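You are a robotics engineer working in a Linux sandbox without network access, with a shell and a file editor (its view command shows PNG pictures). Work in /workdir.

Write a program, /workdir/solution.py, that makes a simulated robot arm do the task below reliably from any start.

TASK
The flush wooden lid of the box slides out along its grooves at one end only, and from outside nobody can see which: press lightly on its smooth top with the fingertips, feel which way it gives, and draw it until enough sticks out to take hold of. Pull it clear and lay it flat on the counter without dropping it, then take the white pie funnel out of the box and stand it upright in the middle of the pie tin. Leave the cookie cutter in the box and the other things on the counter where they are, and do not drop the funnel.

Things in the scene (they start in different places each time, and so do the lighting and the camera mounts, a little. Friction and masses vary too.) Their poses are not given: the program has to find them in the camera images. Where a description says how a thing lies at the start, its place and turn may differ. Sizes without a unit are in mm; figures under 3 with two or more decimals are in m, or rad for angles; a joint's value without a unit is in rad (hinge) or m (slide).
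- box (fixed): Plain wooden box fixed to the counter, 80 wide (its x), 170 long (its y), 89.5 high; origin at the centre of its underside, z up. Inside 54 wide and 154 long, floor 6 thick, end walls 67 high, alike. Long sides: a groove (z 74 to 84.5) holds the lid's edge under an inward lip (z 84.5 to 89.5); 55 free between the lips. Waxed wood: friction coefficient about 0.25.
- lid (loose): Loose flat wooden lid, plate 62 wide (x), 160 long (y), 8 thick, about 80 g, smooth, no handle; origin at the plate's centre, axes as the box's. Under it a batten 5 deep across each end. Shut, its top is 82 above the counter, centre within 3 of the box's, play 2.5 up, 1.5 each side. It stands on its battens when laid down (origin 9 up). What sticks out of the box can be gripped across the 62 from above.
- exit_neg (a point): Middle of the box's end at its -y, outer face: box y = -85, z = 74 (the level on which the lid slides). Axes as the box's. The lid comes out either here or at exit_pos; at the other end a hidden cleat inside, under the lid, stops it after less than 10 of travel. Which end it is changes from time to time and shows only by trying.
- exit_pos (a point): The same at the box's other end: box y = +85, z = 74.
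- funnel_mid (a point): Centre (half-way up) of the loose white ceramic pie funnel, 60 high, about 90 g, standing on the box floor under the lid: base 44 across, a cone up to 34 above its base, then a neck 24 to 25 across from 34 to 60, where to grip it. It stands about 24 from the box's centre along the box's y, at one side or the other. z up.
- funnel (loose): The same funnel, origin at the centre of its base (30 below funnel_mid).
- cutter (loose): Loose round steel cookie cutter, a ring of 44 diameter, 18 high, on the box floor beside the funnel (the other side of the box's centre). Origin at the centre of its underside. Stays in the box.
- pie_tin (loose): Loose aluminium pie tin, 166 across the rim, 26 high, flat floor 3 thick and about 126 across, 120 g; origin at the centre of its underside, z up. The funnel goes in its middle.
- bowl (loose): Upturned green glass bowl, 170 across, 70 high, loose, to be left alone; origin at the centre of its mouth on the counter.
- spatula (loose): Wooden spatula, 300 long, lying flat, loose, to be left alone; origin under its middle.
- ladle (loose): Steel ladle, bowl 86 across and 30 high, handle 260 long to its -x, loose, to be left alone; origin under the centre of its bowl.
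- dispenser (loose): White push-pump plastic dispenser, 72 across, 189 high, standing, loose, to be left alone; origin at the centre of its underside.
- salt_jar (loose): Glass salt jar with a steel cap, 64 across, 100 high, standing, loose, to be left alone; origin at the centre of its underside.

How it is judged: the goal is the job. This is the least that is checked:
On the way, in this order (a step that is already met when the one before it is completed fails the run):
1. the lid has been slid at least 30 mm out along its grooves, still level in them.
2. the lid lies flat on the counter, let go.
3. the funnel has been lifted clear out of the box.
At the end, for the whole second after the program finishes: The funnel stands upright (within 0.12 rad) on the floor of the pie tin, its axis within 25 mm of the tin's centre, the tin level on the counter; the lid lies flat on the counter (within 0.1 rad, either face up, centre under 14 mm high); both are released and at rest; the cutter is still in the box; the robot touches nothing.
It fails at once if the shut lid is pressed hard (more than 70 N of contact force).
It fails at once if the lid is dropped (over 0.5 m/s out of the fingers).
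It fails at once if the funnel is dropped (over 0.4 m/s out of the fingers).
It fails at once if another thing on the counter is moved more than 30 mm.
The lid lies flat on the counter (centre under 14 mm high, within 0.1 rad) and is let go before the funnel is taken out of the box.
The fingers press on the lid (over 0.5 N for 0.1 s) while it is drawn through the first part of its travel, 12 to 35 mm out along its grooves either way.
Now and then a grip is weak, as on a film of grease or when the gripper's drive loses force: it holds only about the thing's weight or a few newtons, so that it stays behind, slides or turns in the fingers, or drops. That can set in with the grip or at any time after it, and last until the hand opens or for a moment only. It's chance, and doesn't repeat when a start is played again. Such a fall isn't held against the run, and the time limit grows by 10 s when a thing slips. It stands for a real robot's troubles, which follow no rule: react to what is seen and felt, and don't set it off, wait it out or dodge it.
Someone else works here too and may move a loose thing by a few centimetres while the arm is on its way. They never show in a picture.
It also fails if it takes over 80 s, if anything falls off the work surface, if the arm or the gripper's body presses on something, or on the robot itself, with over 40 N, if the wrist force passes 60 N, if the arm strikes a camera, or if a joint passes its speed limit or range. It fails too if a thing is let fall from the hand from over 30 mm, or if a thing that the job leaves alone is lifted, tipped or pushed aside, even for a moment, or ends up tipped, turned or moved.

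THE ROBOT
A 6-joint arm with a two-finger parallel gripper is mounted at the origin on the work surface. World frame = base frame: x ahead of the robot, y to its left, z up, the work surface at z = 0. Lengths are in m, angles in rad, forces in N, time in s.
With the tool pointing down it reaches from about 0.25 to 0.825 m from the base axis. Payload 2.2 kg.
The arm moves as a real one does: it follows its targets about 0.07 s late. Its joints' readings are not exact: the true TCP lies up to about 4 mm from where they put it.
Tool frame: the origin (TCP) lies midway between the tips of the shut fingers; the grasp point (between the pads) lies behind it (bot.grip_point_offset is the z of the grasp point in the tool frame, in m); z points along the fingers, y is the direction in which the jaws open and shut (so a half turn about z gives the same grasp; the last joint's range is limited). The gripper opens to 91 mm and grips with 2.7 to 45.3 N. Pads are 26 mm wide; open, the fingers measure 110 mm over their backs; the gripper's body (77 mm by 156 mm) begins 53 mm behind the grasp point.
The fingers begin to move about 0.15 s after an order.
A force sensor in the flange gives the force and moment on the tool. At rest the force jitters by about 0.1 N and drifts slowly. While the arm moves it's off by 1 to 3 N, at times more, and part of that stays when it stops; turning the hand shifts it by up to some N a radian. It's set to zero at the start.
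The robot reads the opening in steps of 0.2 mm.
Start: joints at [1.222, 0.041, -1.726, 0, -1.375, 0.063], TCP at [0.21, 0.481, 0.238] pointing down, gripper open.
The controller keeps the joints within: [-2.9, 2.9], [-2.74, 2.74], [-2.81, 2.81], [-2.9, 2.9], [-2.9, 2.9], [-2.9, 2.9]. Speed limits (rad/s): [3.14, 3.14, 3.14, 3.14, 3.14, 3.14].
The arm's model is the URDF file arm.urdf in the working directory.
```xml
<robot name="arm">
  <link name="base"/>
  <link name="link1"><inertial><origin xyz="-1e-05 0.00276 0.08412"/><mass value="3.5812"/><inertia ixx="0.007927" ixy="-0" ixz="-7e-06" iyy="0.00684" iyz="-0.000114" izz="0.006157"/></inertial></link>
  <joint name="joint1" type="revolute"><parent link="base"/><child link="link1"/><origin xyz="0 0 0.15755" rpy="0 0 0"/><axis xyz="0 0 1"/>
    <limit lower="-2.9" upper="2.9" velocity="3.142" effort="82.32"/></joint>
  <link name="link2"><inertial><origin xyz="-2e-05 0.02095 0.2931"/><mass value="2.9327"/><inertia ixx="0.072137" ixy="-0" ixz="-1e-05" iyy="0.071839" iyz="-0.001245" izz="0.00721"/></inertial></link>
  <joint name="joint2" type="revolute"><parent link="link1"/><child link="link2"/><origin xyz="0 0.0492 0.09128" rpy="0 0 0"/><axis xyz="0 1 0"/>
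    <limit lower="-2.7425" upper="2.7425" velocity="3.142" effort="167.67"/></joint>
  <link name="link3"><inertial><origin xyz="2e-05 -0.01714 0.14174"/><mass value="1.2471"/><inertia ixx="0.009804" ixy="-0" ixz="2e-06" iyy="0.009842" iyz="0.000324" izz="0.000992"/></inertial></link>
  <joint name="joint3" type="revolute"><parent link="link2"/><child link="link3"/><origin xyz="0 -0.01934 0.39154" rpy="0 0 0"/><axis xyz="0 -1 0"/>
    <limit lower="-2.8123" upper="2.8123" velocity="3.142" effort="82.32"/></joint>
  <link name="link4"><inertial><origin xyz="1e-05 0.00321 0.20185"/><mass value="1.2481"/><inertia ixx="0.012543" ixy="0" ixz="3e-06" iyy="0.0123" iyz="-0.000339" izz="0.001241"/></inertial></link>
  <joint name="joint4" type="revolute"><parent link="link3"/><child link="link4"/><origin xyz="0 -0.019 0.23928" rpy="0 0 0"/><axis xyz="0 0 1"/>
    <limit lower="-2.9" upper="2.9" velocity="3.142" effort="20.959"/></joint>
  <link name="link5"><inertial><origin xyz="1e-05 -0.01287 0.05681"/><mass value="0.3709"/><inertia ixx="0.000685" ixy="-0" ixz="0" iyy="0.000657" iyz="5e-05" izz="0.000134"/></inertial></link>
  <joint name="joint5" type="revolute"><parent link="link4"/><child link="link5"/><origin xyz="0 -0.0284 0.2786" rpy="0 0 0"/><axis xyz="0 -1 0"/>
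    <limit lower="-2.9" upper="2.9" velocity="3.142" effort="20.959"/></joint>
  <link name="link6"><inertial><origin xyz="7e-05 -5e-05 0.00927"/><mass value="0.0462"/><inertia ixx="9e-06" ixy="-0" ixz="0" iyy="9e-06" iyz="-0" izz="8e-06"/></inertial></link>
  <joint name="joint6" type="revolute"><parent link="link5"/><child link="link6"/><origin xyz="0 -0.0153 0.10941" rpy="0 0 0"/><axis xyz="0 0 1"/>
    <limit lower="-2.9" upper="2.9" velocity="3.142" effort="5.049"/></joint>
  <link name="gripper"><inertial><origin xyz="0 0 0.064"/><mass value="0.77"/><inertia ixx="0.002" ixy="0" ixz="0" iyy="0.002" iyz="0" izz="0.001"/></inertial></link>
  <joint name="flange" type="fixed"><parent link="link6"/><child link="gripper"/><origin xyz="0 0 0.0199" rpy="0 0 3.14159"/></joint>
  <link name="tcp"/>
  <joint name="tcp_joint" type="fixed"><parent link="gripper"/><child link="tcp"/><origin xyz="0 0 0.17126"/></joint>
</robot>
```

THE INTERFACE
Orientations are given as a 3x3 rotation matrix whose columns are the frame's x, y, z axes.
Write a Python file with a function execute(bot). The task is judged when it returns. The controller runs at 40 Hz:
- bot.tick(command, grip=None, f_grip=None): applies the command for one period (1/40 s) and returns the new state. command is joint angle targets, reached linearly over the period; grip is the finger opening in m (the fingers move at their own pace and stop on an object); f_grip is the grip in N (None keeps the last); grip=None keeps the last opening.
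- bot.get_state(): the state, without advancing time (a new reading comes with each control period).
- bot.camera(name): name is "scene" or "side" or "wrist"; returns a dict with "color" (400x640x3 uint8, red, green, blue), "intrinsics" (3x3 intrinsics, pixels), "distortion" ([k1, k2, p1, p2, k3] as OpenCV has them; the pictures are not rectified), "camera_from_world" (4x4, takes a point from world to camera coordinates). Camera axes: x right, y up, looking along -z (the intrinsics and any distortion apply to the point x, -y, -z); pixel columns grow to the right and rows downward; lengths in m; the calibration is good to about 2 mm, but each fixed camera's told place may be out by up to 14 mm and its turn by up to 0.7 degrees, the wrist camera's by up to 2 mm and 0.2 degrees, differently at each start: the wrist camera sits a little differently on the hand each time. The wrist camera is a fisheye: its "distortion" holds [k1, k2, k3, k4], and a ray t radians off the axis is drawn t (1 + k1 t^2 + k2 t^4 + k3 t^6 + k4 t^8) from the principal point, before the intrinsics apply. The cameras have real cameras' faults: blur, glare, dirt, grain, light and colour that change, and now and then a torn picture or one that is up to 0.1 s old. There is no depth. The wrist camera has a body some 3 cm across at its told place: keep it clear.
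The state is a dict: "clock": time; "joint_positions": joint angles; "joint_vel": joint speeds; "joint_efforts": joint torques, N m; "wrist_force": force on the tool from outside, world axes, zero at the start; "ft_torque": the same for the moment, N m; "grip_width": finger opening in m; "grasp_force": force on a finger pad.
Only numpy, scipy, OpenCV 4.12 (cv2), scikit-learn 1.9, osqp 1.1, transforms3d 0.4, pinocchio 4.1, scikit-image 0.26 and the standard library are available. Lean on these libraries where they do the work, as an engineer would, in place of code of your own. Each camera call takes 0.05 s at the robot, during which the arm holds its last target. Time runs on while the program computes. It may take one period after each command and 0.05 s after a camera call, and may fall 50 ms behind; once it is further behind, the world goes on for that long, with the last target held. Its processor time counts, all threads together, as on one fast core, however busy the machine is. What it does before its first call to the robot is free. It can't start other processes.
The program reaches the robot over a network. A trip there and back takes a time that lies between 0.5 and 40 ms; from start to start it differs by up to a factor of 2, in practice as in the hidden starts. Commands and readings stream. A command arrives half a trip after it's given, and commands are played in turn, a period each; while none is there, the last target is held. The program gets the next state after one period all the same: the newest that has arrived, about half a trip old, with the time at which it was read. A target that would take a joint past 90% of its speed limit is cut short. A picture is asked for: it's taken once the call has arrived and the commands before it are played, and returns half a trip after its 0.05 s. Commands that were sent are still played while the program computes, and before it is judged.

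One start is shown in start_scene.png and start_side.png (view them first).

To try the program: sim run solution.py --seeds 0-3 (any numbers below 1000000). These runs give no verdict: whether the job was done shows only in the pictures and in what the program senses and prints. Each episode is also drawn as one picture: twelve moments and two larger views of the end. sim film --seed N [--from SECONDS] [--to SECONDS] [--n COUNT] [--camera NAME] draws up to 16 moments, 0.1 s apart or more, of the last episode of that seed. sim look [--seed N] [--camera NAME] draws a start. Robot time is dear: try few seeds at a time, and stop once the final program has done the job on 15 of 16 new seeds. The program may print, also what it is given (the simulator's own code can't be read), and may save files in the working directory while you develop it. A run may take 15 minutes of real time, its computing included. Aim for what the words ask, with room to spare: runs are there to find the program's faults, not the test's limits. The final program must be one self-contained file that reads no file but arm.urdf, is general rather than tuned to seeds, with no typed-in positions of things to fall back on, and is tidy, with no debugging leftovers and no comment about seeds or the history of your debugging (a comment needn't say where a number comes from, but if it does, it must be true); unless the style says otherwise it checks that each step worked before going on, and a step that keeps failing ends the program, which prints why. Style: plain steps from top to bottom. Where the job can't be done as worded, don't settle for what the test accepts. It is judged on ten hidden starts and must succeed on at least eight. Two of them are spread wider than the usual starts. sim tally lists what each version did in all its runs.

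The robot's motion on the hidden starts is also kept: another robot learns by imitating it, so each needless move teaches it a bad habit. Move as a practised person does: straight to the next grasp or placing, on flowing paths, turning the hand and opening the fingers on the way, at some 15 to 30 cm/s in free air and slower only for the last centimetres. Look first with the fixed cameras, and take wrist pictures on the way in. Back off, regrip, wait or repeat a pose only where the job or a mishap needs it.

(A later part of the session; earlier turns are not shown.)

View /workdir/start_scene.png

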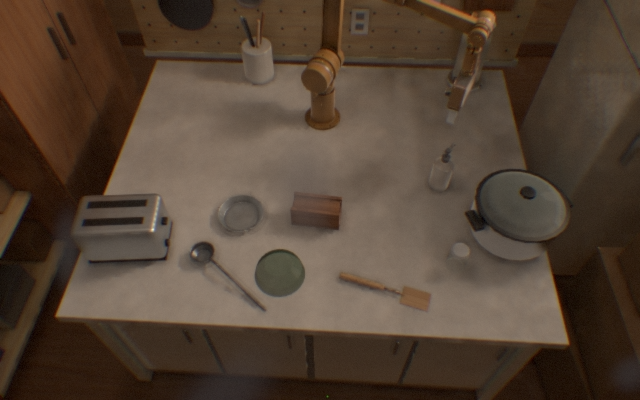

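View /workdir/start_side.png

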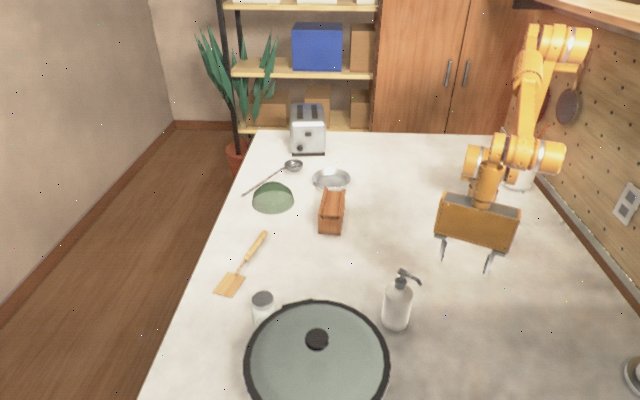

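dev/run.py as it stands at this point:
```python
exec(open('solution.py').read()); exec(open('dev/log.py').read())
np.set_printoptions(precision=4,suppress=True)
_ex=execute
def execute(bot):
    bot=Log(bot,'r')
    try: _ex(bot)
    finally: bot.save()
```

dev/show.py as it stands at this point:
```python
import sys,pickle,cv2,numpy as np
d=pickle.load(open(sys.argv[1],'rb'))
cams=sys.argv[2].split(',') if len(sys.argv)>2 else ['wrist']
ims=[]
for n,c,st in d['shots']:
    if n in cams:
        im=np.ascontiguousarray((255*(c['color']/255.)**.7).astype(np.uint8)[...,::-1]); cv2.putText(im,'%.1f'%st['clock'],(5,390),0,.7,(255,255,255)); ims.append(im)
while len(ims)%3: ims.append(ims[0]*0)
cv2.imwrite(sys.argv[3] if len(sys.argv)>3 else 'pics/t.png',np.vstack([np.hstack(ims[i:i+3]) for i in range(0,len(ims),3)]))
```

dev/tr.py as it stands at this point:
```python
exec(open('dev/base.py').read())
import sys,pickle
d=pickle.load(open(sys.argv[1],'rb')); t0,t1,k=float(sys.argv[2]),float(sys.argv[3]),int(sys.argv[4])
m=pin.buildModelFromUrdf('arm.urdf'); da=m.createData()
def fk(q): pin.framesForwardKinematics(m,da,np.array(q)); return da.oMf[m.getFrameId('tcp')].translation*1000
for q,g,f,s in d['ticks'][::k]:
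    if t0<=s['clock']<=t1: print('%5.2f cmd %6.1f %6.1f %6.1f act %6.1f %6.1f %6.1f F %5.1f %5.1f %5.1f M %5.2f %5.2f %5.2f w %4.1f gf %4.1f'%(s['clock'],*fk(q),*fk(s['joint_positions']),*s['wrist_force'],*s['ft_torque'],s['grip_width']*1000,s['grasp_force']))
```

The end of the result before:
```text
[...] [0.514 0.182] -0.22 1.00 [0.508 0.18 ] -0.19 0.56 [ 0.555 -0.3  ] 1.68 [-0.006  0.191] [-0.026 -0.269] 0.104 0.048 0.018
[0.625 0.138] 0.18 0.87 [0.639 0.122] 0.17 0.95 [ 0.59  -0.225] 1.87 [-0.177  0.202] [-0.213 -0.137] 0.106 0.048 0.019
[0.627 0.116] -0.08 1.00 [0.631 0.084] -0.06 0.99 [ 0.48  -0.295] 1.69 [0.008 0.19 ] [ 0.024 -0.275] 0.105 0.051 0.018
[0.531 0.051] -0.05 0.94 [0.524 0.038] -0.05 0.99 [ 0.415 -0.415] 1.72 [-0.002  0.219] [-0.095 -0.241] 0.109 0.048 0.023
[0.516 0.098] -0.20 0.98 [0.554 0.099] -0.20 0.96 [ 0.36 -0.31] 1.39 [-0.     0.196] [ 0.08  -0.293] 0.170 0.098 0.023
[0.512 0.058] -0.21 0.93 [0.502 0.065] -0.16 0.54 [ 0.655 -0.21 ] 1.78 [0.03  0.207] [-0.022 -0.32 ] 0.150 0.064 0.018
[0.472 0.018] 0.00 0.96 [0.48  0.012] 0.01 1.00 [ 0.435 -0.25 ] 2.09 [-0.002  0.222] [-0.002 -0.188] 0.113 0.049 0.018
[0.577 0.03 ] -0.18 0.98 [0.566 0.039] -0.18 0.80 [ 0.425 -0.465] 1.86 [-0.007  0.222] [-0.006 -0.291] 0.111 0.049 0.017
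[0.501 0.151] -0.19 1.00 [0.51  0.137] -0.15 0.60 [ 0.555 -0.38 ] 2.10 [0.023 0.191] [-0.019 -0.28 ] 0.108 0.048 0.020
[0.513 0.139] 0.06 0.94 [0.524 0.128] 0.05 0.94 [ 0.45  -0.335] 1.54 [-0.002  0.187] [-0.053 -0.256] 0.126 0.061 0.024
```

```bash
cd /workdir; sim run dev/run.py --seeds 0-2; i=0; for f in data/r_*; do python dev/show.py $f wrist pics/t$i.png; i=$((i+1)); done
```

```text
seed 0: ran (20.74 s, 0.07 s of it while the program computed)
  peaks (forces smoothed over 0.04 s; joint_speed as a share of its limit): {'wrist_N': 15.56, 'joint_speed': 0.38}
  printed:
    <string>:321: RuntimeWarning: All-NaN slice encountered
    fixed [ 0.4952 -0.0231] -0.24974430904094325 0.9708029197080292 0.9224806201550387 [ 0.435 -0.41 ] 1.9439105
    wrist [ 0.5103 -0.0339  0.    ] -0.2410904681129404 0.9767441860465116
    level -0.0012010408254191224 ratio 0.3143976491545436 [-0.6838 -4.1105 13.2154] 1
    tip 0.1699125170747861 0.20000000000000012 False
    lid grip 0.061712 29.913115203380585 0.0031440504205842573
    spot [0.5517 0.1714] [-0.0089  0.2092  0.    ]
    laid True 0.004852167798981594 0.061712
    box again [-0.0017  0.0023  0.    ] 0.9574468085106383 funnel [0.    0.022 0.   ] 1.158269
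    funnel grip 0.023896 19.99664956703782 0.03760114481086748
    tin [0.0075 0.    ] 0.62022805
    stood True 0.0029397390019232014 0.023896
    log data/r_221031595.pkl
seed 1: ran (20.52 s, 0.1 s of it while the program computed)
  peaks (forces smoothed over 0.04 s; joint_speed as a share of its limit): {'wrist_N': 15.28, 'joint_speed': 0.58}
  printed:
    fixed [0.6137 0.022 ] 0.2190178646147527 1.0 0.6153846153846154 [ 0.6   -0.265] 1.7736938
    wrist [0.6133 0.0237 0.    ] 0.2260427898046978 1.0
    level -0.0012048509842442628 ratio 0.5389635387483672 [ 1.4491 -5.9646 11.3878] -1
    tip 0.16047666836017285 0.09200000000000004 False
    lid grip 0.061712 30.0001859664917 0.0031394588286305786
    spot [ 0.6607 -0.1849] [-0.0005 -0.2139  0.    ]
    laid True 0.02175111718195133 0.061712
    box again [-0.0044  0.0018  0.    ] 0.7021276595744681 funnel [-0.    -0.024  0.   ] 0.6225205
    funnel grip 0.023896 19.99991850927472 0.03756286158262822
    tin [-0.005 -0.01 ] 0.779485
    stood True 0.0029623730018451463 0.023896
    log data/r_221032025.pkl
seed 2: ran (22.67 s, 0.08 s of it while the program computed)
  peaks (forces smoothed over 0.04 s; joint_speed as a share of its limit): {'wrist_N': 17.7, 'joint_speed': 0.62}; upsets: ['pie_tin was moved 19 mm at 18.0 s']
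  printed:
    fixed [0.6483 0.0908] -0.19251129032523773 0.9777777777777777 0.9375 [ 0.5  -0.38] 2.152123
    wrist [0.6405 0.0745 0.    ] -0.20307479404940768 1.0
    level -0.001209893786618385 ratio 0.47427817933085253 [-0.9821 -5.3856 11.5395] -1
    tip 0.15922780934053607 0.09200000000000004 False
    lid grip 0.061712 29.99809205532074 0.0029423003742009984
    spot [ 0.4796 -0.1912] [-0.104  -0.2927  0.    ]
    laid True 0.001986312138536228 0.061712
    box again [-0.0027  0.0013  0.    ] 0.7978723404255319 funnel [0.    0.026 0.   ] 0.8279081
    funnel grip 0.023896 19.99456807987258 0.03753027787285231
    tin [ 0.0175 -0.0175] 0.9309301
    stood True 0.0029398370394272053 0.023896
    log data/r_221035057.pkl
seed 0 drawn, picture: /workdir/pics/film_33_0.png
seed 1 drawn, picture: /workdir/pics/film_33_1.png
seed 2 drawn, picture: /workdir/pics/film_33_2.png
3 run
```

View /workdir/pics/film_33_1.png

```bash
cd /workdir; python -c "
import cv2,numpy as np
cv2.imwrite('pics/t.png',np.vstack([cv2.imread(f'pics/t{i}.png') for i in range(3)]))"; python dev/tr.py data/r_221032025.pkl 3.5 14 3
```

View /workdir/pics/t.png

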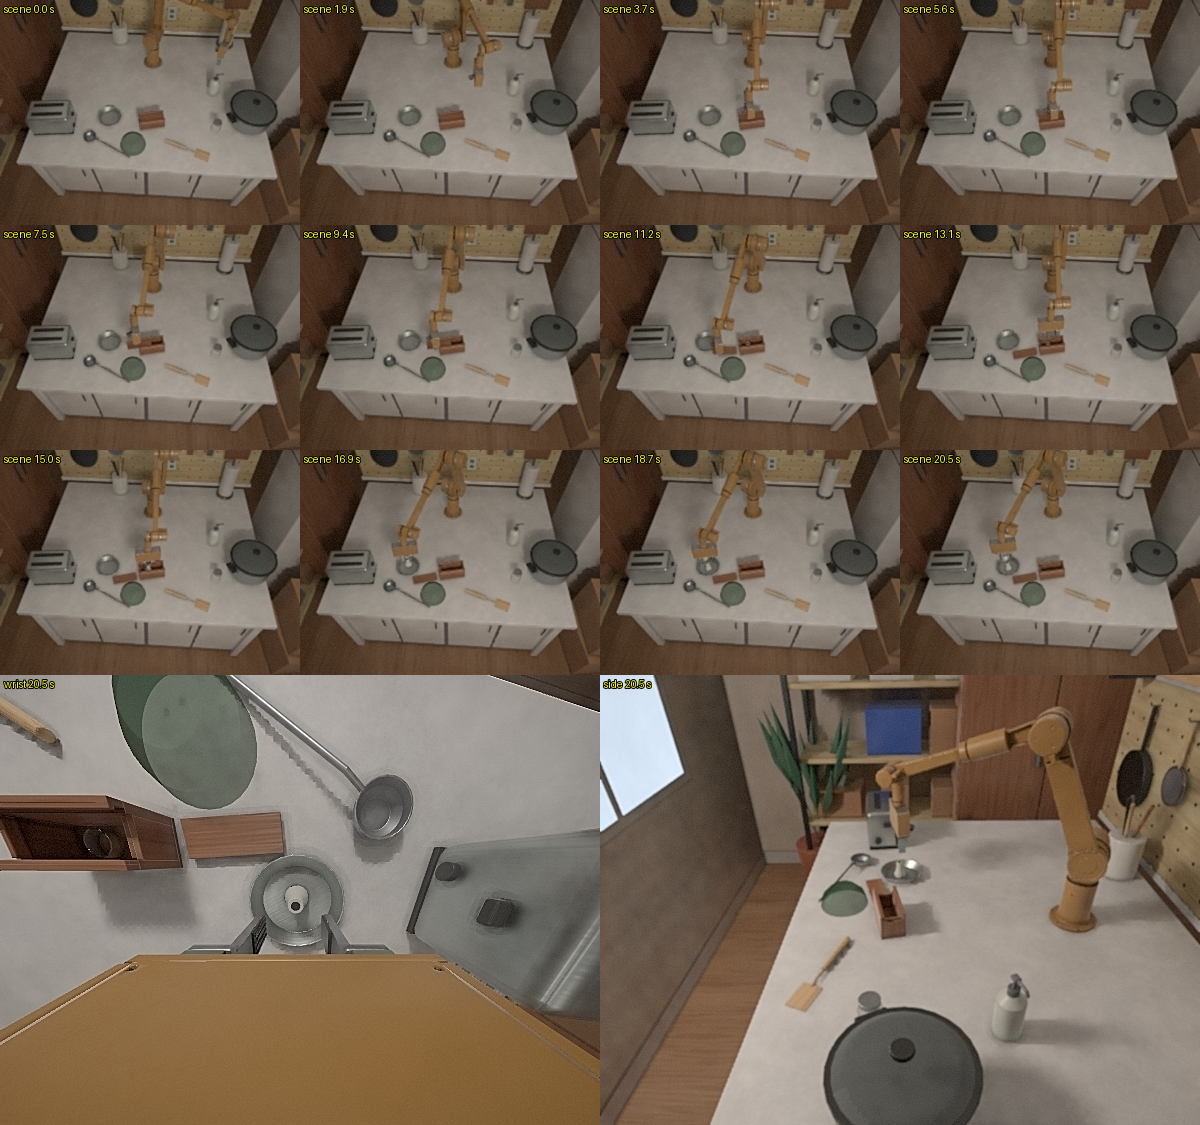

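```text
 3.53 cmd  616.4    9.9  105.9 act  619.8    8.8  119.8 F   0.6   2.4  -0.9 M -0.00 -0.01 -0.02 w  0.5 gf  0.0
 3.61 cmd  616.4   10.0   97.5 act  619.1    8.8  107.8 F   1.6   2.2  -1.2 M  0.00  0.00 -0.01 w  0.5 gf  0.0
 3.68 cmd  616.4   10.0   92.1 act  618.2    8.7   98.4 F   1.2   2.3  -1.4 M  0.01  0.00 -0.02 w  0.5 gf  0.0
 3.76 cmd  616.4   10.0   89.3 act  617.4    8.7   92.5 F   1.5   2.7  -1.5 M  0.01  0.03 -0.01 w  0.5 gf  0.0
 3.83 cmd  616.4   10.0   88.0 act  617.1    8.6   89.6 F   1.1   2.7  -1.0 M  0.00  0.00 -0.02 w  0.5 gf  0.0
 3.91 cmd  616.4   10.0   86.8 act  617.1    9.0   88.4 F   0.9   2.4   0.4 M  0.02  0.00 -0.02 w  0.5 gf  0.0
 3.98 cmd  616.4   10.0   85.3 act  617.2    9.4   87.5 F   1.1   2.5   0.3 M  0.01 -0.00 -0.02 w  0.5 gf  0.0
 4.06 cmd  616.4   10.0   83.9 act  617.1    9.7   86.0 F   1.3   2.6  -0.1 M -0.00  0.00 -0.02 w  0.5 gf  0.0
 4.13 cmd  616.4   10.0   82.4 act  616.8    9.9   84.3 F   1.5   2.1  -0.4 M  0.01 -0.01 -0.02 w  0.5 gf  0.0
 4.21 cmd  616.4   10.0   81.0 act  616.7   10.0   82.6 F   1.5   1.8  -0.5 M -0.01 -0.00 -0.03 w  0.5 gf  0.0
 4.28 cmd  616.4   10.0   79.5 act  616.6   10.0   81.0 F   1.1   2.4  -0.2 M  0.02 -0.00 -0.01 w  0.5 gf  0.0
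 4.36 cmd  616.3   10.0   78.9 act  616.7   10.1   80.8 F  -1.5   2.5  11.0 M  0.02  0.44 -0.00 w  0.5 gf  5.6
 4.43 cmd  616.0   10.4   79.1 act  616.7   10.1   80.8 F  -2.6   2.2  11.8 M  0.01  0.65 -0.01 w  0.5 gf  5.9
 4.51 cmd  615.3   11.8   79.3 act  616.8   10.2   80.8 F  -1.3  -0.5  10.7 M -0.49  0.42 -0.01 w  0.5 gf  5.5
 4.58 cmd  614.5   14.2   79.5 act  617.2   10.9   80.7 F   0.3  -2.0  14.8 M -0.77  0.15 -0.02 w  0.5 gf  7.3
 4.66 cmd  613.8   17.1   80.0 act  617.2   12.4   80.7 F   1.7  -2.5  13.3 M -0.72 -0.07 -0.02 w  0.5 gf  6.7
 4.73 cmd  613.1   20.0   80.3 act  616.6   15.0   80.7 F   3.1  -3.9  11.5 M -1.05 -0.32 -0.04 w  0.5 gf  5.8
 4.81 cmd  612.5   23.0   80.6 act  615.9   17.6   80.8 F   3.3  -3.5  11.7 M -1.03 -0.32 -0.04 w  0.5 gf  5.6
 4.88 cmd  611.8   26.1   80.8 act  615.1   20.5   80.8 F   3.1  -4.2  11.2 M -0.99 -0.28 -0.03 w  0.5 gf  5.4
 4.96 cmd  611.0   29.8   80.9 act  614.3   23.7   80.8 F   2.5  -4.3  10.2 M -0.96 -0.28 -0.04 w  0.5 gf  5.2
 5.03 cmd  610.0   33.9   81.1 act  613.3   27.4   80.8 F   2.9  -3.6  10.7 M -0.92 -0.30 -0.06 w  0.5 gf  5.1
 5.11 cmd  609.0   38.3   81.2 act  612.2   31.6   80.8 F   3.0  -3.0  10.5 M -0.88 -0.27 -0.05 w  0.5 gf  5.0
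 5.18 cmd  608.7   39.7   81.3 act  611.0   35.9   80.8 F   2.4  -2.2  10.4 M -0.83 -0.25 -0.03 w  0.5 gf  4.8
 5.26 cmd  609.0   38.9   81.3 act  610.6   37.8   80.8 F   2.4  -1.9   9.6 M -0.84 -0.21 -0.05 w  0.5 gf  4.7
 5.33 cmd  609.6   36.4   81.4 act  610.6   37.8   80.8 F   2.3  -1.6   9.6 M -0.75 -0.20 -0.05 w  0.5 gf  4.8
 5.41 cmd  610.6   32.1   81.5 act  610.6   37.5   80.8 F   1.4   5.8  10.2 M  0.71 -0.04 -0.03 w  0.5 gf  5.0
 5.48 cmd  611.8   27.0   81.6 act  610.7   35.1   80.8 F   1.1   6.0  10.2 M  0.70  0.01 -0.01 w  0.5 gf  5.1
 5.56 cmd  613.1   21.9   81.7 act  611.0   30.7   80.8 F   1.9   5.5  10.4 M  0.68 -0.01 -0.01 w  0.5 gf  5.1
 5.63 cmd  614.3   16.8   81.9 act  611.6   25.8   80.8 F   0.5   5.8  11.3 M  0.70  0.11 -0.01 w  0.5 gf  5.6
 5.71 cmd  615.5   11.7   82.1 act  612.8   20.8   80.8 F   0.3   5.2  10.1 M  0.67  0.12 -0.03 w  0.5 gf  5.4
 5.78 cmd  616.7    6.6   82.2 act  614.2   15.6   80.8 F   0.7   5.0  10.2 M  0.65  0.14 -0.04 w  0.5 gf  5.2
 5.86 cmd  617.9    1.5   82.3 act  615.6   10.5   80.8 F   0.4   4.9  10.0 M  0.64  0.13 -0.00 w  0.5 gf  5.1
 5.93 cmd  619.0   -3.6   82.4 act  616.9    5.4   80.8 F   0.6   5.7   9.6 M  0.64  0.09 -0.01 w  0.5 gf  4.8
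 6.01 cmd  620.1   -8.8   82.4 act  618.0    0.3   80.8 F   0.2   5.2   9.8 M  0.64  0.12 -0.01 w  0.5 gf  4.9
 6.08 cmd  621.3  -13.9   82.5 act  619.1   -4.9   80.8 F   1.5   5.0  10.2 M  0.63  0.11 -0.03 w  0.5 gf  4.8
 6.16 cmd  622.6  -19.0   82.5 act  620.2  -10.0   80.8 F   0.6   5.4   8.9 M  0.61  0.11 -0.00 w  0.5 gf  4.7
 6.23 cmd  623.7  -24.1   82.5 act  621.5  -15.1   80.8 F   0.3   5.9   9.5 M  0.62  0.14 -0.02 w  0.5 gf  4.8
 6.31 cmd  624.9  -29.2   82.6 act  622.6  -20.2   80.8 F   0.4   5.2   9.0 M  0.60  0.11 -0.02 w  0.5 gf  4.7
 6.38 cmd  626.0  -34.3   82.5 act  623.8  -25.3   80.8 F   0.1   5.0   9.3 M  0.62  0.13 -0.02 w  0.5 gf  4.7
 6.46 cmd  627.2  -39.5   82.6 act  625.0  -30.4   80.8 F   0.8   5.2   9.0 M  0.63  0.10 -0.03 w  0.5 gf  4.7
 6.53 cmd  628.4  -44.4   82.6 act  626.2  -35.5   80.8 F   1.1   5.3   9.2 M  0.59  0.09 -0.01 w  0.5 gf  4.7
 6.61 cmd  629.4  -48.2   82.6 act  627.4  -40.4   80.7 F   0.8   5.1   9.0 M  0.58  0.10 -0.02 w  0.5 gf  4.7
 6.68 cmd  629.8  -50.1   82.6 act  628.4  -44.2   80.8 F   0.3   4.7   9.5 M  0.59  0.10 -0.02 w  0.5 gf  4.7
 6.76 cmd  629.9  -50.5   82.7 act  628.9  -46.2   80.7 F   0.7   4.7   9.6 M  0.58  0.11 -0.01 w  0.5 gf  4.7
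 6.83 cmd  629.9  -50.5   83.1 act  629.0  -46.7   80.7 F   1.1   5.0   8.9 M  0.59  0.04 -0.03 w  0.5 gf  4.4
 6.91 cmd  630.0  -50.5   85.8 act  628.9  -46.7   80.8 F   2.8   4.4   7.7 M  0.45 -0.29 -0.02 w  0.5 gf  3.8
 6.98 cmd  630.1  -50.5   92.1 act  627.5  -46.9   80.9 F   2.0   2.4  -0.1 M  0.03 -0.03 -0.04 w  0.5 gf  0.0
 7.06 cmd  630.3  -50.7   99.2 act  625.3  -47.6   83.8 F   1.5   1.6  -1.5 M -0.00  0.02 -0.04 w  0.5 gf  0.0
 7.13 cmd  630.8  -52.4  103.6 act  626.7  -48.8   92.0 F   0.6   2.8   0.7 M  0.03  0.00 -0.01 w  0.5 gf  0.0
 7.21 cmd  631.7  -56.6  105.7 act  629.3  -51.4   99.8 F   0.8   1.9   0.4 M  0.03 -0.01  0.00 w  4.2 gf  0.0
 7.28 cmd  633.2  -62.8  107.4 act  631.3  -55.9  104.0 F   1.2   1.9  -0.6 M  0.04  0.00 -0.00 w 11.6 gf  0.0
 7.36 cmd  634.7  -69.5  109.2 act  633.0  -62.7  107.8 F   0.4   1.7   0.3 M  0.03 -0.00 -0.02 w 19.7 gf  0.0
 7.43 cmd  636.0  -75.1  110.8 act  635.2  -70.0  111.7 F   1.2   2.3   0.0 M -0.02 -0.01 -0.01 w 28.1 gf  0.0
 7.51 cmd  636.8  -78.5  111.7 act  636.8  -76.2  113.6 F   1.1   1.5   0.8 M -0.02 -0.01  0.00 w 36.4 gf  0.0
 7.58 cmd  637.0  -79.6  112.0 act  637.4  -79.8  113.8 F   1.3   1.8   0.3 M -0.01 -0.02 -0.01 w 44.5 gf  0.0
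 7.66 cmd  637.0  -79.6  112.0 act  637.3  -80.7  113.2 F   1.4   1.7   0.1 M  0.01 -0.01 -0.03 w 52.9 gf  0.0
 7.73 cmd  637.0  -79.6  112.0 act  637.2  -80.6  112.7 F   1.9   2.2   0.3 M  0.02 -0.00 -0.03 w 61.2 gf  0.0
 7.81 cmd  637.0  -79.6  112.0 act  637.1  -80.5  112.5 F   2.1   2.3   0.3 M  0.00 -0.02 -0.04 w 69.6 gf  0.0
 7.88 cmd  637.0  -79.6  112.0 act  637.1  -80.5  112.3 F   1.9   2.0   0.3 M  0.02 -0.03 -0.04 w 77.7 gf  0.0
 8.03 cmd  637.0  -79.6  111.9 act  637.0  -80.5  112.2 F   1.9   2.1   0.3 M  0.02 -0.01 -0.03 w 81.9 gf  0.0
 8.10 cmd  637.0  -79.6  110.8 act  637.0  -80.5  112.0 F   1.9   1.9   0.7 M  0.02 -0.01 -0.03 w 81.9 gf  0.0
 8.18 cmd  637.0  -79.6  107.2 act  636.8  -80.5  111.3 F   2.1   2.1   1.0 M  0.02 -0.01 -0.04 w 81.9 gf  0.0
 8.25 cmd  637.0  -79.6  101.1 act  637.4  -80.6  109.2 F   0.4   2.5   0.4 M  0.01  0.04 -0.02 w 81.9 gf  0.0
 8.32 cmd  637.0  -79.6   94.0 act  640.1  -80.8  105.0 F   1.8   2.1   1.0 M  0.01 -0.04 -0.01 w 81.9 gf  0.0
 8.40 cmd  637.0  -79.6   86.9 act  640.2  -80.8   97.4 F   1.9   2.3   0.5 M  0.01 -0.01  0.00 w 81.9 gf  0.0
 8.47 cmd  637.0  -79.6   79.9 act  638.9  -80.7   88.6 F   1.6   2.2  -0.1 M  0.02 -0.02 -0.01 w 81.9 gf  0.0
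 8.55 cmd  637.0  -79.6   74.6 act  637.9  -80.6   80.4 F   1.1   2.4   0.3 M  0.03 -0.01 -0.02 w 81.9 gf  0.0
 8.62 cmd  637.0  -79.6   71.9 act  637.1  -80.5   74.3 F   1.4   2.6  -0.0 M  0.03  0.01 -0.03 w 81.9 gf  0.0
 8.70 cmd  637.0  -79.6   71.3 act  636.8  -80.3   71.3 F   1.1   1.8  -0.3 M -0.01  0.00 -0.02 w 81.9 gf  0.0
 8.78 cmd  637.0  -79.6   71.3 act  637.0  -80.0   70.9 F   1.4   2.2  -0.1 M  0.02 -0.01 -0.02 w 81.9 gf  0.0
 8.85 cmd  637.0  -79.6   71.3 act  637.1  -79.8   70.9 F   1.4   2.2   0.3 M  0.02 -0.01 -0.02 w 80.3 gf  0.0
 8.93 cmd  637.1  -79.6   71.4 act  637.1  -79.7   70.9 F   0.9   2.1   0.3 M  0.03 -0.00 -0.02 w 73.5 gf  0.0
 9.00 cmd  637.0  -79.7   71.4 act  637.1  -79.6   70.9 F   1.2   2.1   0.4 M  0.01 -0.00 -0.02 w 65.4 gf  0.0
 9.07 cmd  637.1  -79.6   71.5 act  637.1  -79.6   70.9 F   1.9   2.1  -0.0 M  0.03 -0.16 -0.09 w 61.7 gf 30.0
 9.15 cmd  637.2  -79.6   71.5 act  637.1  -79.6   70.9 F   2.3   2.1   0.0 M -0.01 -0.15 -0.09 w 61.7 gf 30.0
 9.22 cmd  637.4  -80.3   71.5 act  637.1  -79.6   70.9 F   2.2   2.1  -0.0 M -0.01 -0.17 -0.09 w 61.7 gf 30.0
 9.30 cmd  638.2  -83.6   71.6 act  637.2  -79.6   70.9 F   2.9   2.6   0.0 M  0.06 -0.26 -0.19 w 61.7 gf 30.0
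 9.38 cmd  640.0  -90.0   71.8 act  637.3  -80.1   70.7 F   4.4   6.6   6.1 M  0.99 -0.55 -0.58 w 61.7 gf 30.0
 9.45 cmd  642.2  -98.4   72.3 act  639.1  -85.4   70.6 F   1.4   4.1   3.9 M  0.37  0.15 -0.10 w 61.7 gf 30.0
 9.53 cmd  644.3 -107.1   72.7 act  641.0  -94.8   70.6 F   1.3   3.7   1.2 M  0.26 -0.02 -0.12 w 61.7 gf 30.0
 9.60 cmd  646.4 -115.8   72.9 act  643.2 -105.1   70.6 F   2.0   3.3  -0.1 M  0.09 -0.10 -0.10 w 61.7 gf 30.0
 9.68 cmd  648.5 -124.5   73.0 act  645.3 -115.0   70.7 F   2.6   2.6  -1.6 M  0.01 -0.10 -0.10 w 61.7 gf 30.0
 9.75 cmd  650.6 -133.2   73.0 act  647.5 -124.6   71.1 F   1.0   2.5  -0.1 M -0.00 -0.02 -0.03 w 61.7 gf 30.0
 9.82 cmd  652.5 -142.0   73.1 act  649.8 -134.1   71.6 F   1.8   2.2  -0.8 M -0.03 -0.01 -0.01 w 61.7 gf 30.0
 9.90 cmd  654.5 -150.7   73.2 act  652.1 -143.0   72.1 F   0.8   2.4  -1.3 M -0.02  0.01 -0.01 w 61.7 gf 30.0
 9.97 cmd  656.5 -159.4   73.2 act  654.3 -151.8   72.5 F   1.0   2.2  -1.6 M -0.03  0.01 -0.02 w 61.7 gf 30.0
10.05 cmd  658.4 -167.8   72.1 act  656.5 -160.5   72.7 F   2.5   2.5  -0.0 M -0.01 -0.00 -0.04 w 61.7 gf 30.0
10.12 cmd  659.7 -175.0   66.9 act  658.7 -168.9   71.8 F   1.9   1.9   0.5 M -0.03 -0.04 -0.03 w 61.7 gf 30.0
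10.20 cmd  660.4 -180.4   56.9 act  659.0 -175.9   67.2 F   1.5   2.2   0.3 M -0.04  0.06 -0.03 w 61.7 gf 30.0
10.28 cmd  660.6 -183.5   45.9 act  659.8 -181.2   57.1 F   1.5   0.8  -0.7 M -0.05 -0.00 -0.04 w 61.7 gf 30.0
10.35 cmd  660.7 -184.7   37.1 act  661.2 -184.4   46.4 F   1.5   1.1  -1.0 M -0.02 -0.00 -0.02 w 61.7 gf 30.0
10.43 cmd  660.7 -184.9   29.8 act  662.9 -185.7   38.3 F   1.4   2.1  -0.7 M -0.02 -0.00 -0.02 w 61.7 gf 30.0
10.50 cmd  660.7 -184.9   22.8 act  664.0 -186.0   31.9 F   2.3   2.5  -0.5 M -0.02 -0.03 -0.03 w 61.7 gf 30.0
10.57 cmd  660.7 -184.9   16.4 act  663.8 -185.9   25.2 F   2.0   3.4   3.9 M  0.00 -0.05 -0.01 w 61.7 gf 30.0
10.65 cmd  660.7 -184.9   14.6 act  664.8 -186.2   20.8 F   2.7   1.7   2.7 M -0.10 -0.11 -0.01 w 61.7 gf 31.1
10.72 cmd  660.7 -184.9   14.6 act  663.2 -185.9   17.0 F   2.2   1.4   1.5 M -0.09 -0.07 -0.02 w 61.7 gf 30.7
10.80 cmd  660.7 -184.9   14.6 act  662.1 -185.6   15.8 F   1.4   2.5   2.8 M  0.13  0.07 -0.05 w 63.6 gf  1.5
10.88 cmd  660.7 -184.9   14.6 act  661.9 -185.5   15.6 F   2.9   2.2   3.1 M  0.02 -0.02 -0.04 w 70.3 gf  1.5
10.95 cmd  660.7 -184.9   14.8 act  661.6 -185.4   15.4 F   2.8   2.4   3.5 M  0.01 -0.01 -0.03 w 78.2 gf  1.7
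11.03 cmd  660.7 -184.9   18.1 act  661.2 -185.3   15.1 F   2.6   2.7   3.1 M  0.06  0.04 -0.05 w 81.2 gf  1.5
11.10 cmd  660.7 -184.9   28.4 act  661.0 -185.3   15.5 F   2.7   1.6  -0.6 M -0.10 -0.09 -0.01 w 81.9 gf  0.3
11.18 cmd  660.7 -184.9   45.9 act  657.6 -184.5   22.3 F   1.3   1.9  -0.7 M  0.02  0.00 -0.01 w 81.9 gf  0.0
11.25 cmd  660.7 -184.9   66.4 act  654.4 -183.8   37.0 F   1.4   2.4  -1.2 M  0.00  0.04 -0.04 w 81.9 gf  0.0
11.32 cmd  660.7 -184.8   87.0 act  654.2 -183.7   57.3 F   1.1   3.2  -0.4 M -0.01  0.00 -0.02 w 81.9 gf  0.0
11.40 cmd  660.3 -183.6  106.1 act  655.1 -183.9   79.0 F   1.6   1.5  -0.7 M  0.00 -0.01 -0.02 w 81.9 gf  0.0
11.47 cmd  658.7 -178.2  119.3 act  655.4 -183.8   98.6 F   2.3   0.5  -0.3 M -0.07 -0.02 -0.01 w 81.7 gf  0.0
11.55 cmd  655.4 -167.3  125.1 act  654.8 -179.8  112.9 F   0.7   1.0   0.1 M -0.04  0.05  0.00 w 75.9 gf  0.0
11.62 cmd  651.1 -153.1  126.5 act  655.5 -170.4  122.9 F   2.0  -0.1   0.8 M -0.06 -0.08 -0.00 w 68.2 gf  0.0
11.70 cmd  646.7 -138.5  127.3 act  651.0 -156.1  125.4 F   0.6   1.1  -0.7 M -0.01 -0.01 -0.01 w 60.1 gf  0.0
11.78 cmd  642.3 -123.8  128.0 act  644.7 -140.6  125.2 F   0.2   0.5  -0.4 M  0.00  0.04  0.00 w 56.8 gf  0.0
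11.85 cmd  637.8 -109.2  128.7 act  640.1 -125.6  125.4 F   0.1   0.4   1.1 M  0.01 -0.00 -0.00 w 56.1 gf  0.0
11.93 cmd  633.4  -94.5  129.4 act  635.7 -110.9  126.2 F   0.9  -0.1   0.8 M -0.01 -0.02 -0.01 w 56.1 gf  0.0
12.00 cmd  629.0  -79.8  130.1 act  631.4  -96.2  127.0 F   1.3  -1.1  -0.7 M -0.01 -0.01 -0.01 w 55.9 gf  0.0
12.07 cmd  624.5  -65.2  130.8 act  627.0  -81.5  127.7 F   0.8   0.5  -1.2 M  0.00 -0.01 -0.01 w 55.9 gf  0.0
12.15 cmd  620.1  -50.5  131.5 act  622.6  -66.9  128.5 F  -0.1  -0.2  -0.5 M -0.01 -0.01  0.01 w 55.9 gf  0.0
12.22 cmd  615.7  -35.9  132.3 act  618.2  -52.2  129.2 F  -1.8   0.6   1.5 M  0.00  0.00  0.03 w 55.9 gf  0.0
12.30 cmd  611.2  -21.2  133.0 act  613.9  -37.6  130.0 F  -0.3  -0.6   0.9 M -0.02 -0.02 -0.01 w 55.9 gf  0.0
12.38 cmd  606.8   -6.6  133.7 act  609.5  -23.0  130.7 F  -2.0  -0.9  -0.4 M -0.00 -0.00  0.01 w 55.9 gf  0.0
12.45 cmd  602.7    6.8  134.3 act  605.1   -8.4  131.5 F  -1.5   0.1   0.1 M  0.02  0.01  0.00 w 55.9 gf  0.0
12.53 cmd  600.0   16.0  134.8 act  601.1    4.9  132.2 F  -2.7   0.3   0.7 M  0.04  0.01 -0.01 w 55.9 gf  0.0
12.60 cmd  598.8   19.8  135.0 act  598.4   14.2  132.8 F  -3.0   0.9   0.5 M  0.06  0.01 -0.02 w 55.9 gf  0.0
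12.68 cmd  598.7   20.3  135.0 act  597.3   18.2  133.0 F  -2.7   0.8   1.0 M  0.04 -0.01 -0.01 w 55.9 gf  0.0
12.75 cmd  598.7   20.3  135.0 act  597.4   18.8  133.2 F  -3.3  -0.4   0.4 M -0.00  0.00  0.00 w 55.9 gf  0.0
12.88 cmd  598.7   20.2  134.9 act  597.9   18.8  133.6 F  -2.7  -0.3   0.1 M -0.03  0.01 -0.00 w 55.9 gf  0.0
12.96 cmd  599.4   19.4  133.6 act  598.1   18.8  133.8 F  -2.6  -0.1   0.2 M -0.02 -0.00 -0.02 w 55.9 gf  0.0
13.03 cmd  601.4   16.8  129.5 act  599.0   18.9  133.8 F  -2.9  -0.5   0.6 M -0.01  0.02 -0.02 w 55.9 gf  0.0
13.11 cmd  605.0   12.4  122.6 act  600.6   18.2  131.0 F  -2.9   0.7   1.3 M  0.03  0.02 -0.00 w 55.9 gf  0.0
13.18 cmd  608.9    7.4  114.6 act  602.3   14.3  122.4 F  -3.2   0.7   0.3 M -0.00  0.03 -0.01 w 55.9 gf  0.0
13.26 cmd  612.0    3.5  106.6 act  605.7    9.0  112.6 F  -2.0   0.6  -0.4 M -0.02 -0.00 -0.01 w 55.9 gf  0.0
13.33 cmd  613.6    1.5   98.8 act  609.6    4.4  104.1 F  -1.8  -0.3  -0.1 M -0.04 -0.02  0.00 w 55.9 gf  0.0
13.41 cmd  613.9    1.1   91.3 act  612.1    1.8   96.6 F  -3.1  -0.8  -0.5 M -0.04  0.00 -0.01 w 55.9 gf  0.0
13.48 cmd  613.9    1.1   83.9 act  614.7    1.2   91.0 F  -2.9  -0.2   0.2 M -0.01 -0.00  0.00 w 55.9 gf  0.0
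13.56 cmd  613.9    1.1   76.4 act  617.4    1.3   86.2 F  -2.1  -0.4   0.7 M -0.02 -0.05 -0.02 w 55.9 gf  0.0
13.63 cmd  613.9    1.1   68.9 act  618.1    1.3   79.5 F  -2.3  -0.6   0.2 M -0.02 -0.02 -0.01 w 55.9 gf  0.0
13.71 cmd  613.9    1.1   61.5 act  617.0    1.3   71.0 F  -2.8   0.3  -0.2 M -0.00  0.01  0.01 w 55.9 gf  0.0
13.78 cmd  613.9    1.1   54.1 act  615.8    1.2   62.4 F  -2.7  -0.5  -0.4 M -0.00  0.02 -0.01 w 55.9 gf  0.0
13.86 cmd  613.9    1.1   47.8 act  615.0    1.2   54.3 F  -2.8   0.4  -0.8 M -0.02  0.01 -0.01 w 55.9 gf  0.0
13.93 cmd  613.9    1.1   44.0 act  614.4    1.1   47.5 F  -2.8   0.1  -0.6 M -0.01  0.01 -0.01 w 55.9 gf  0.0
```

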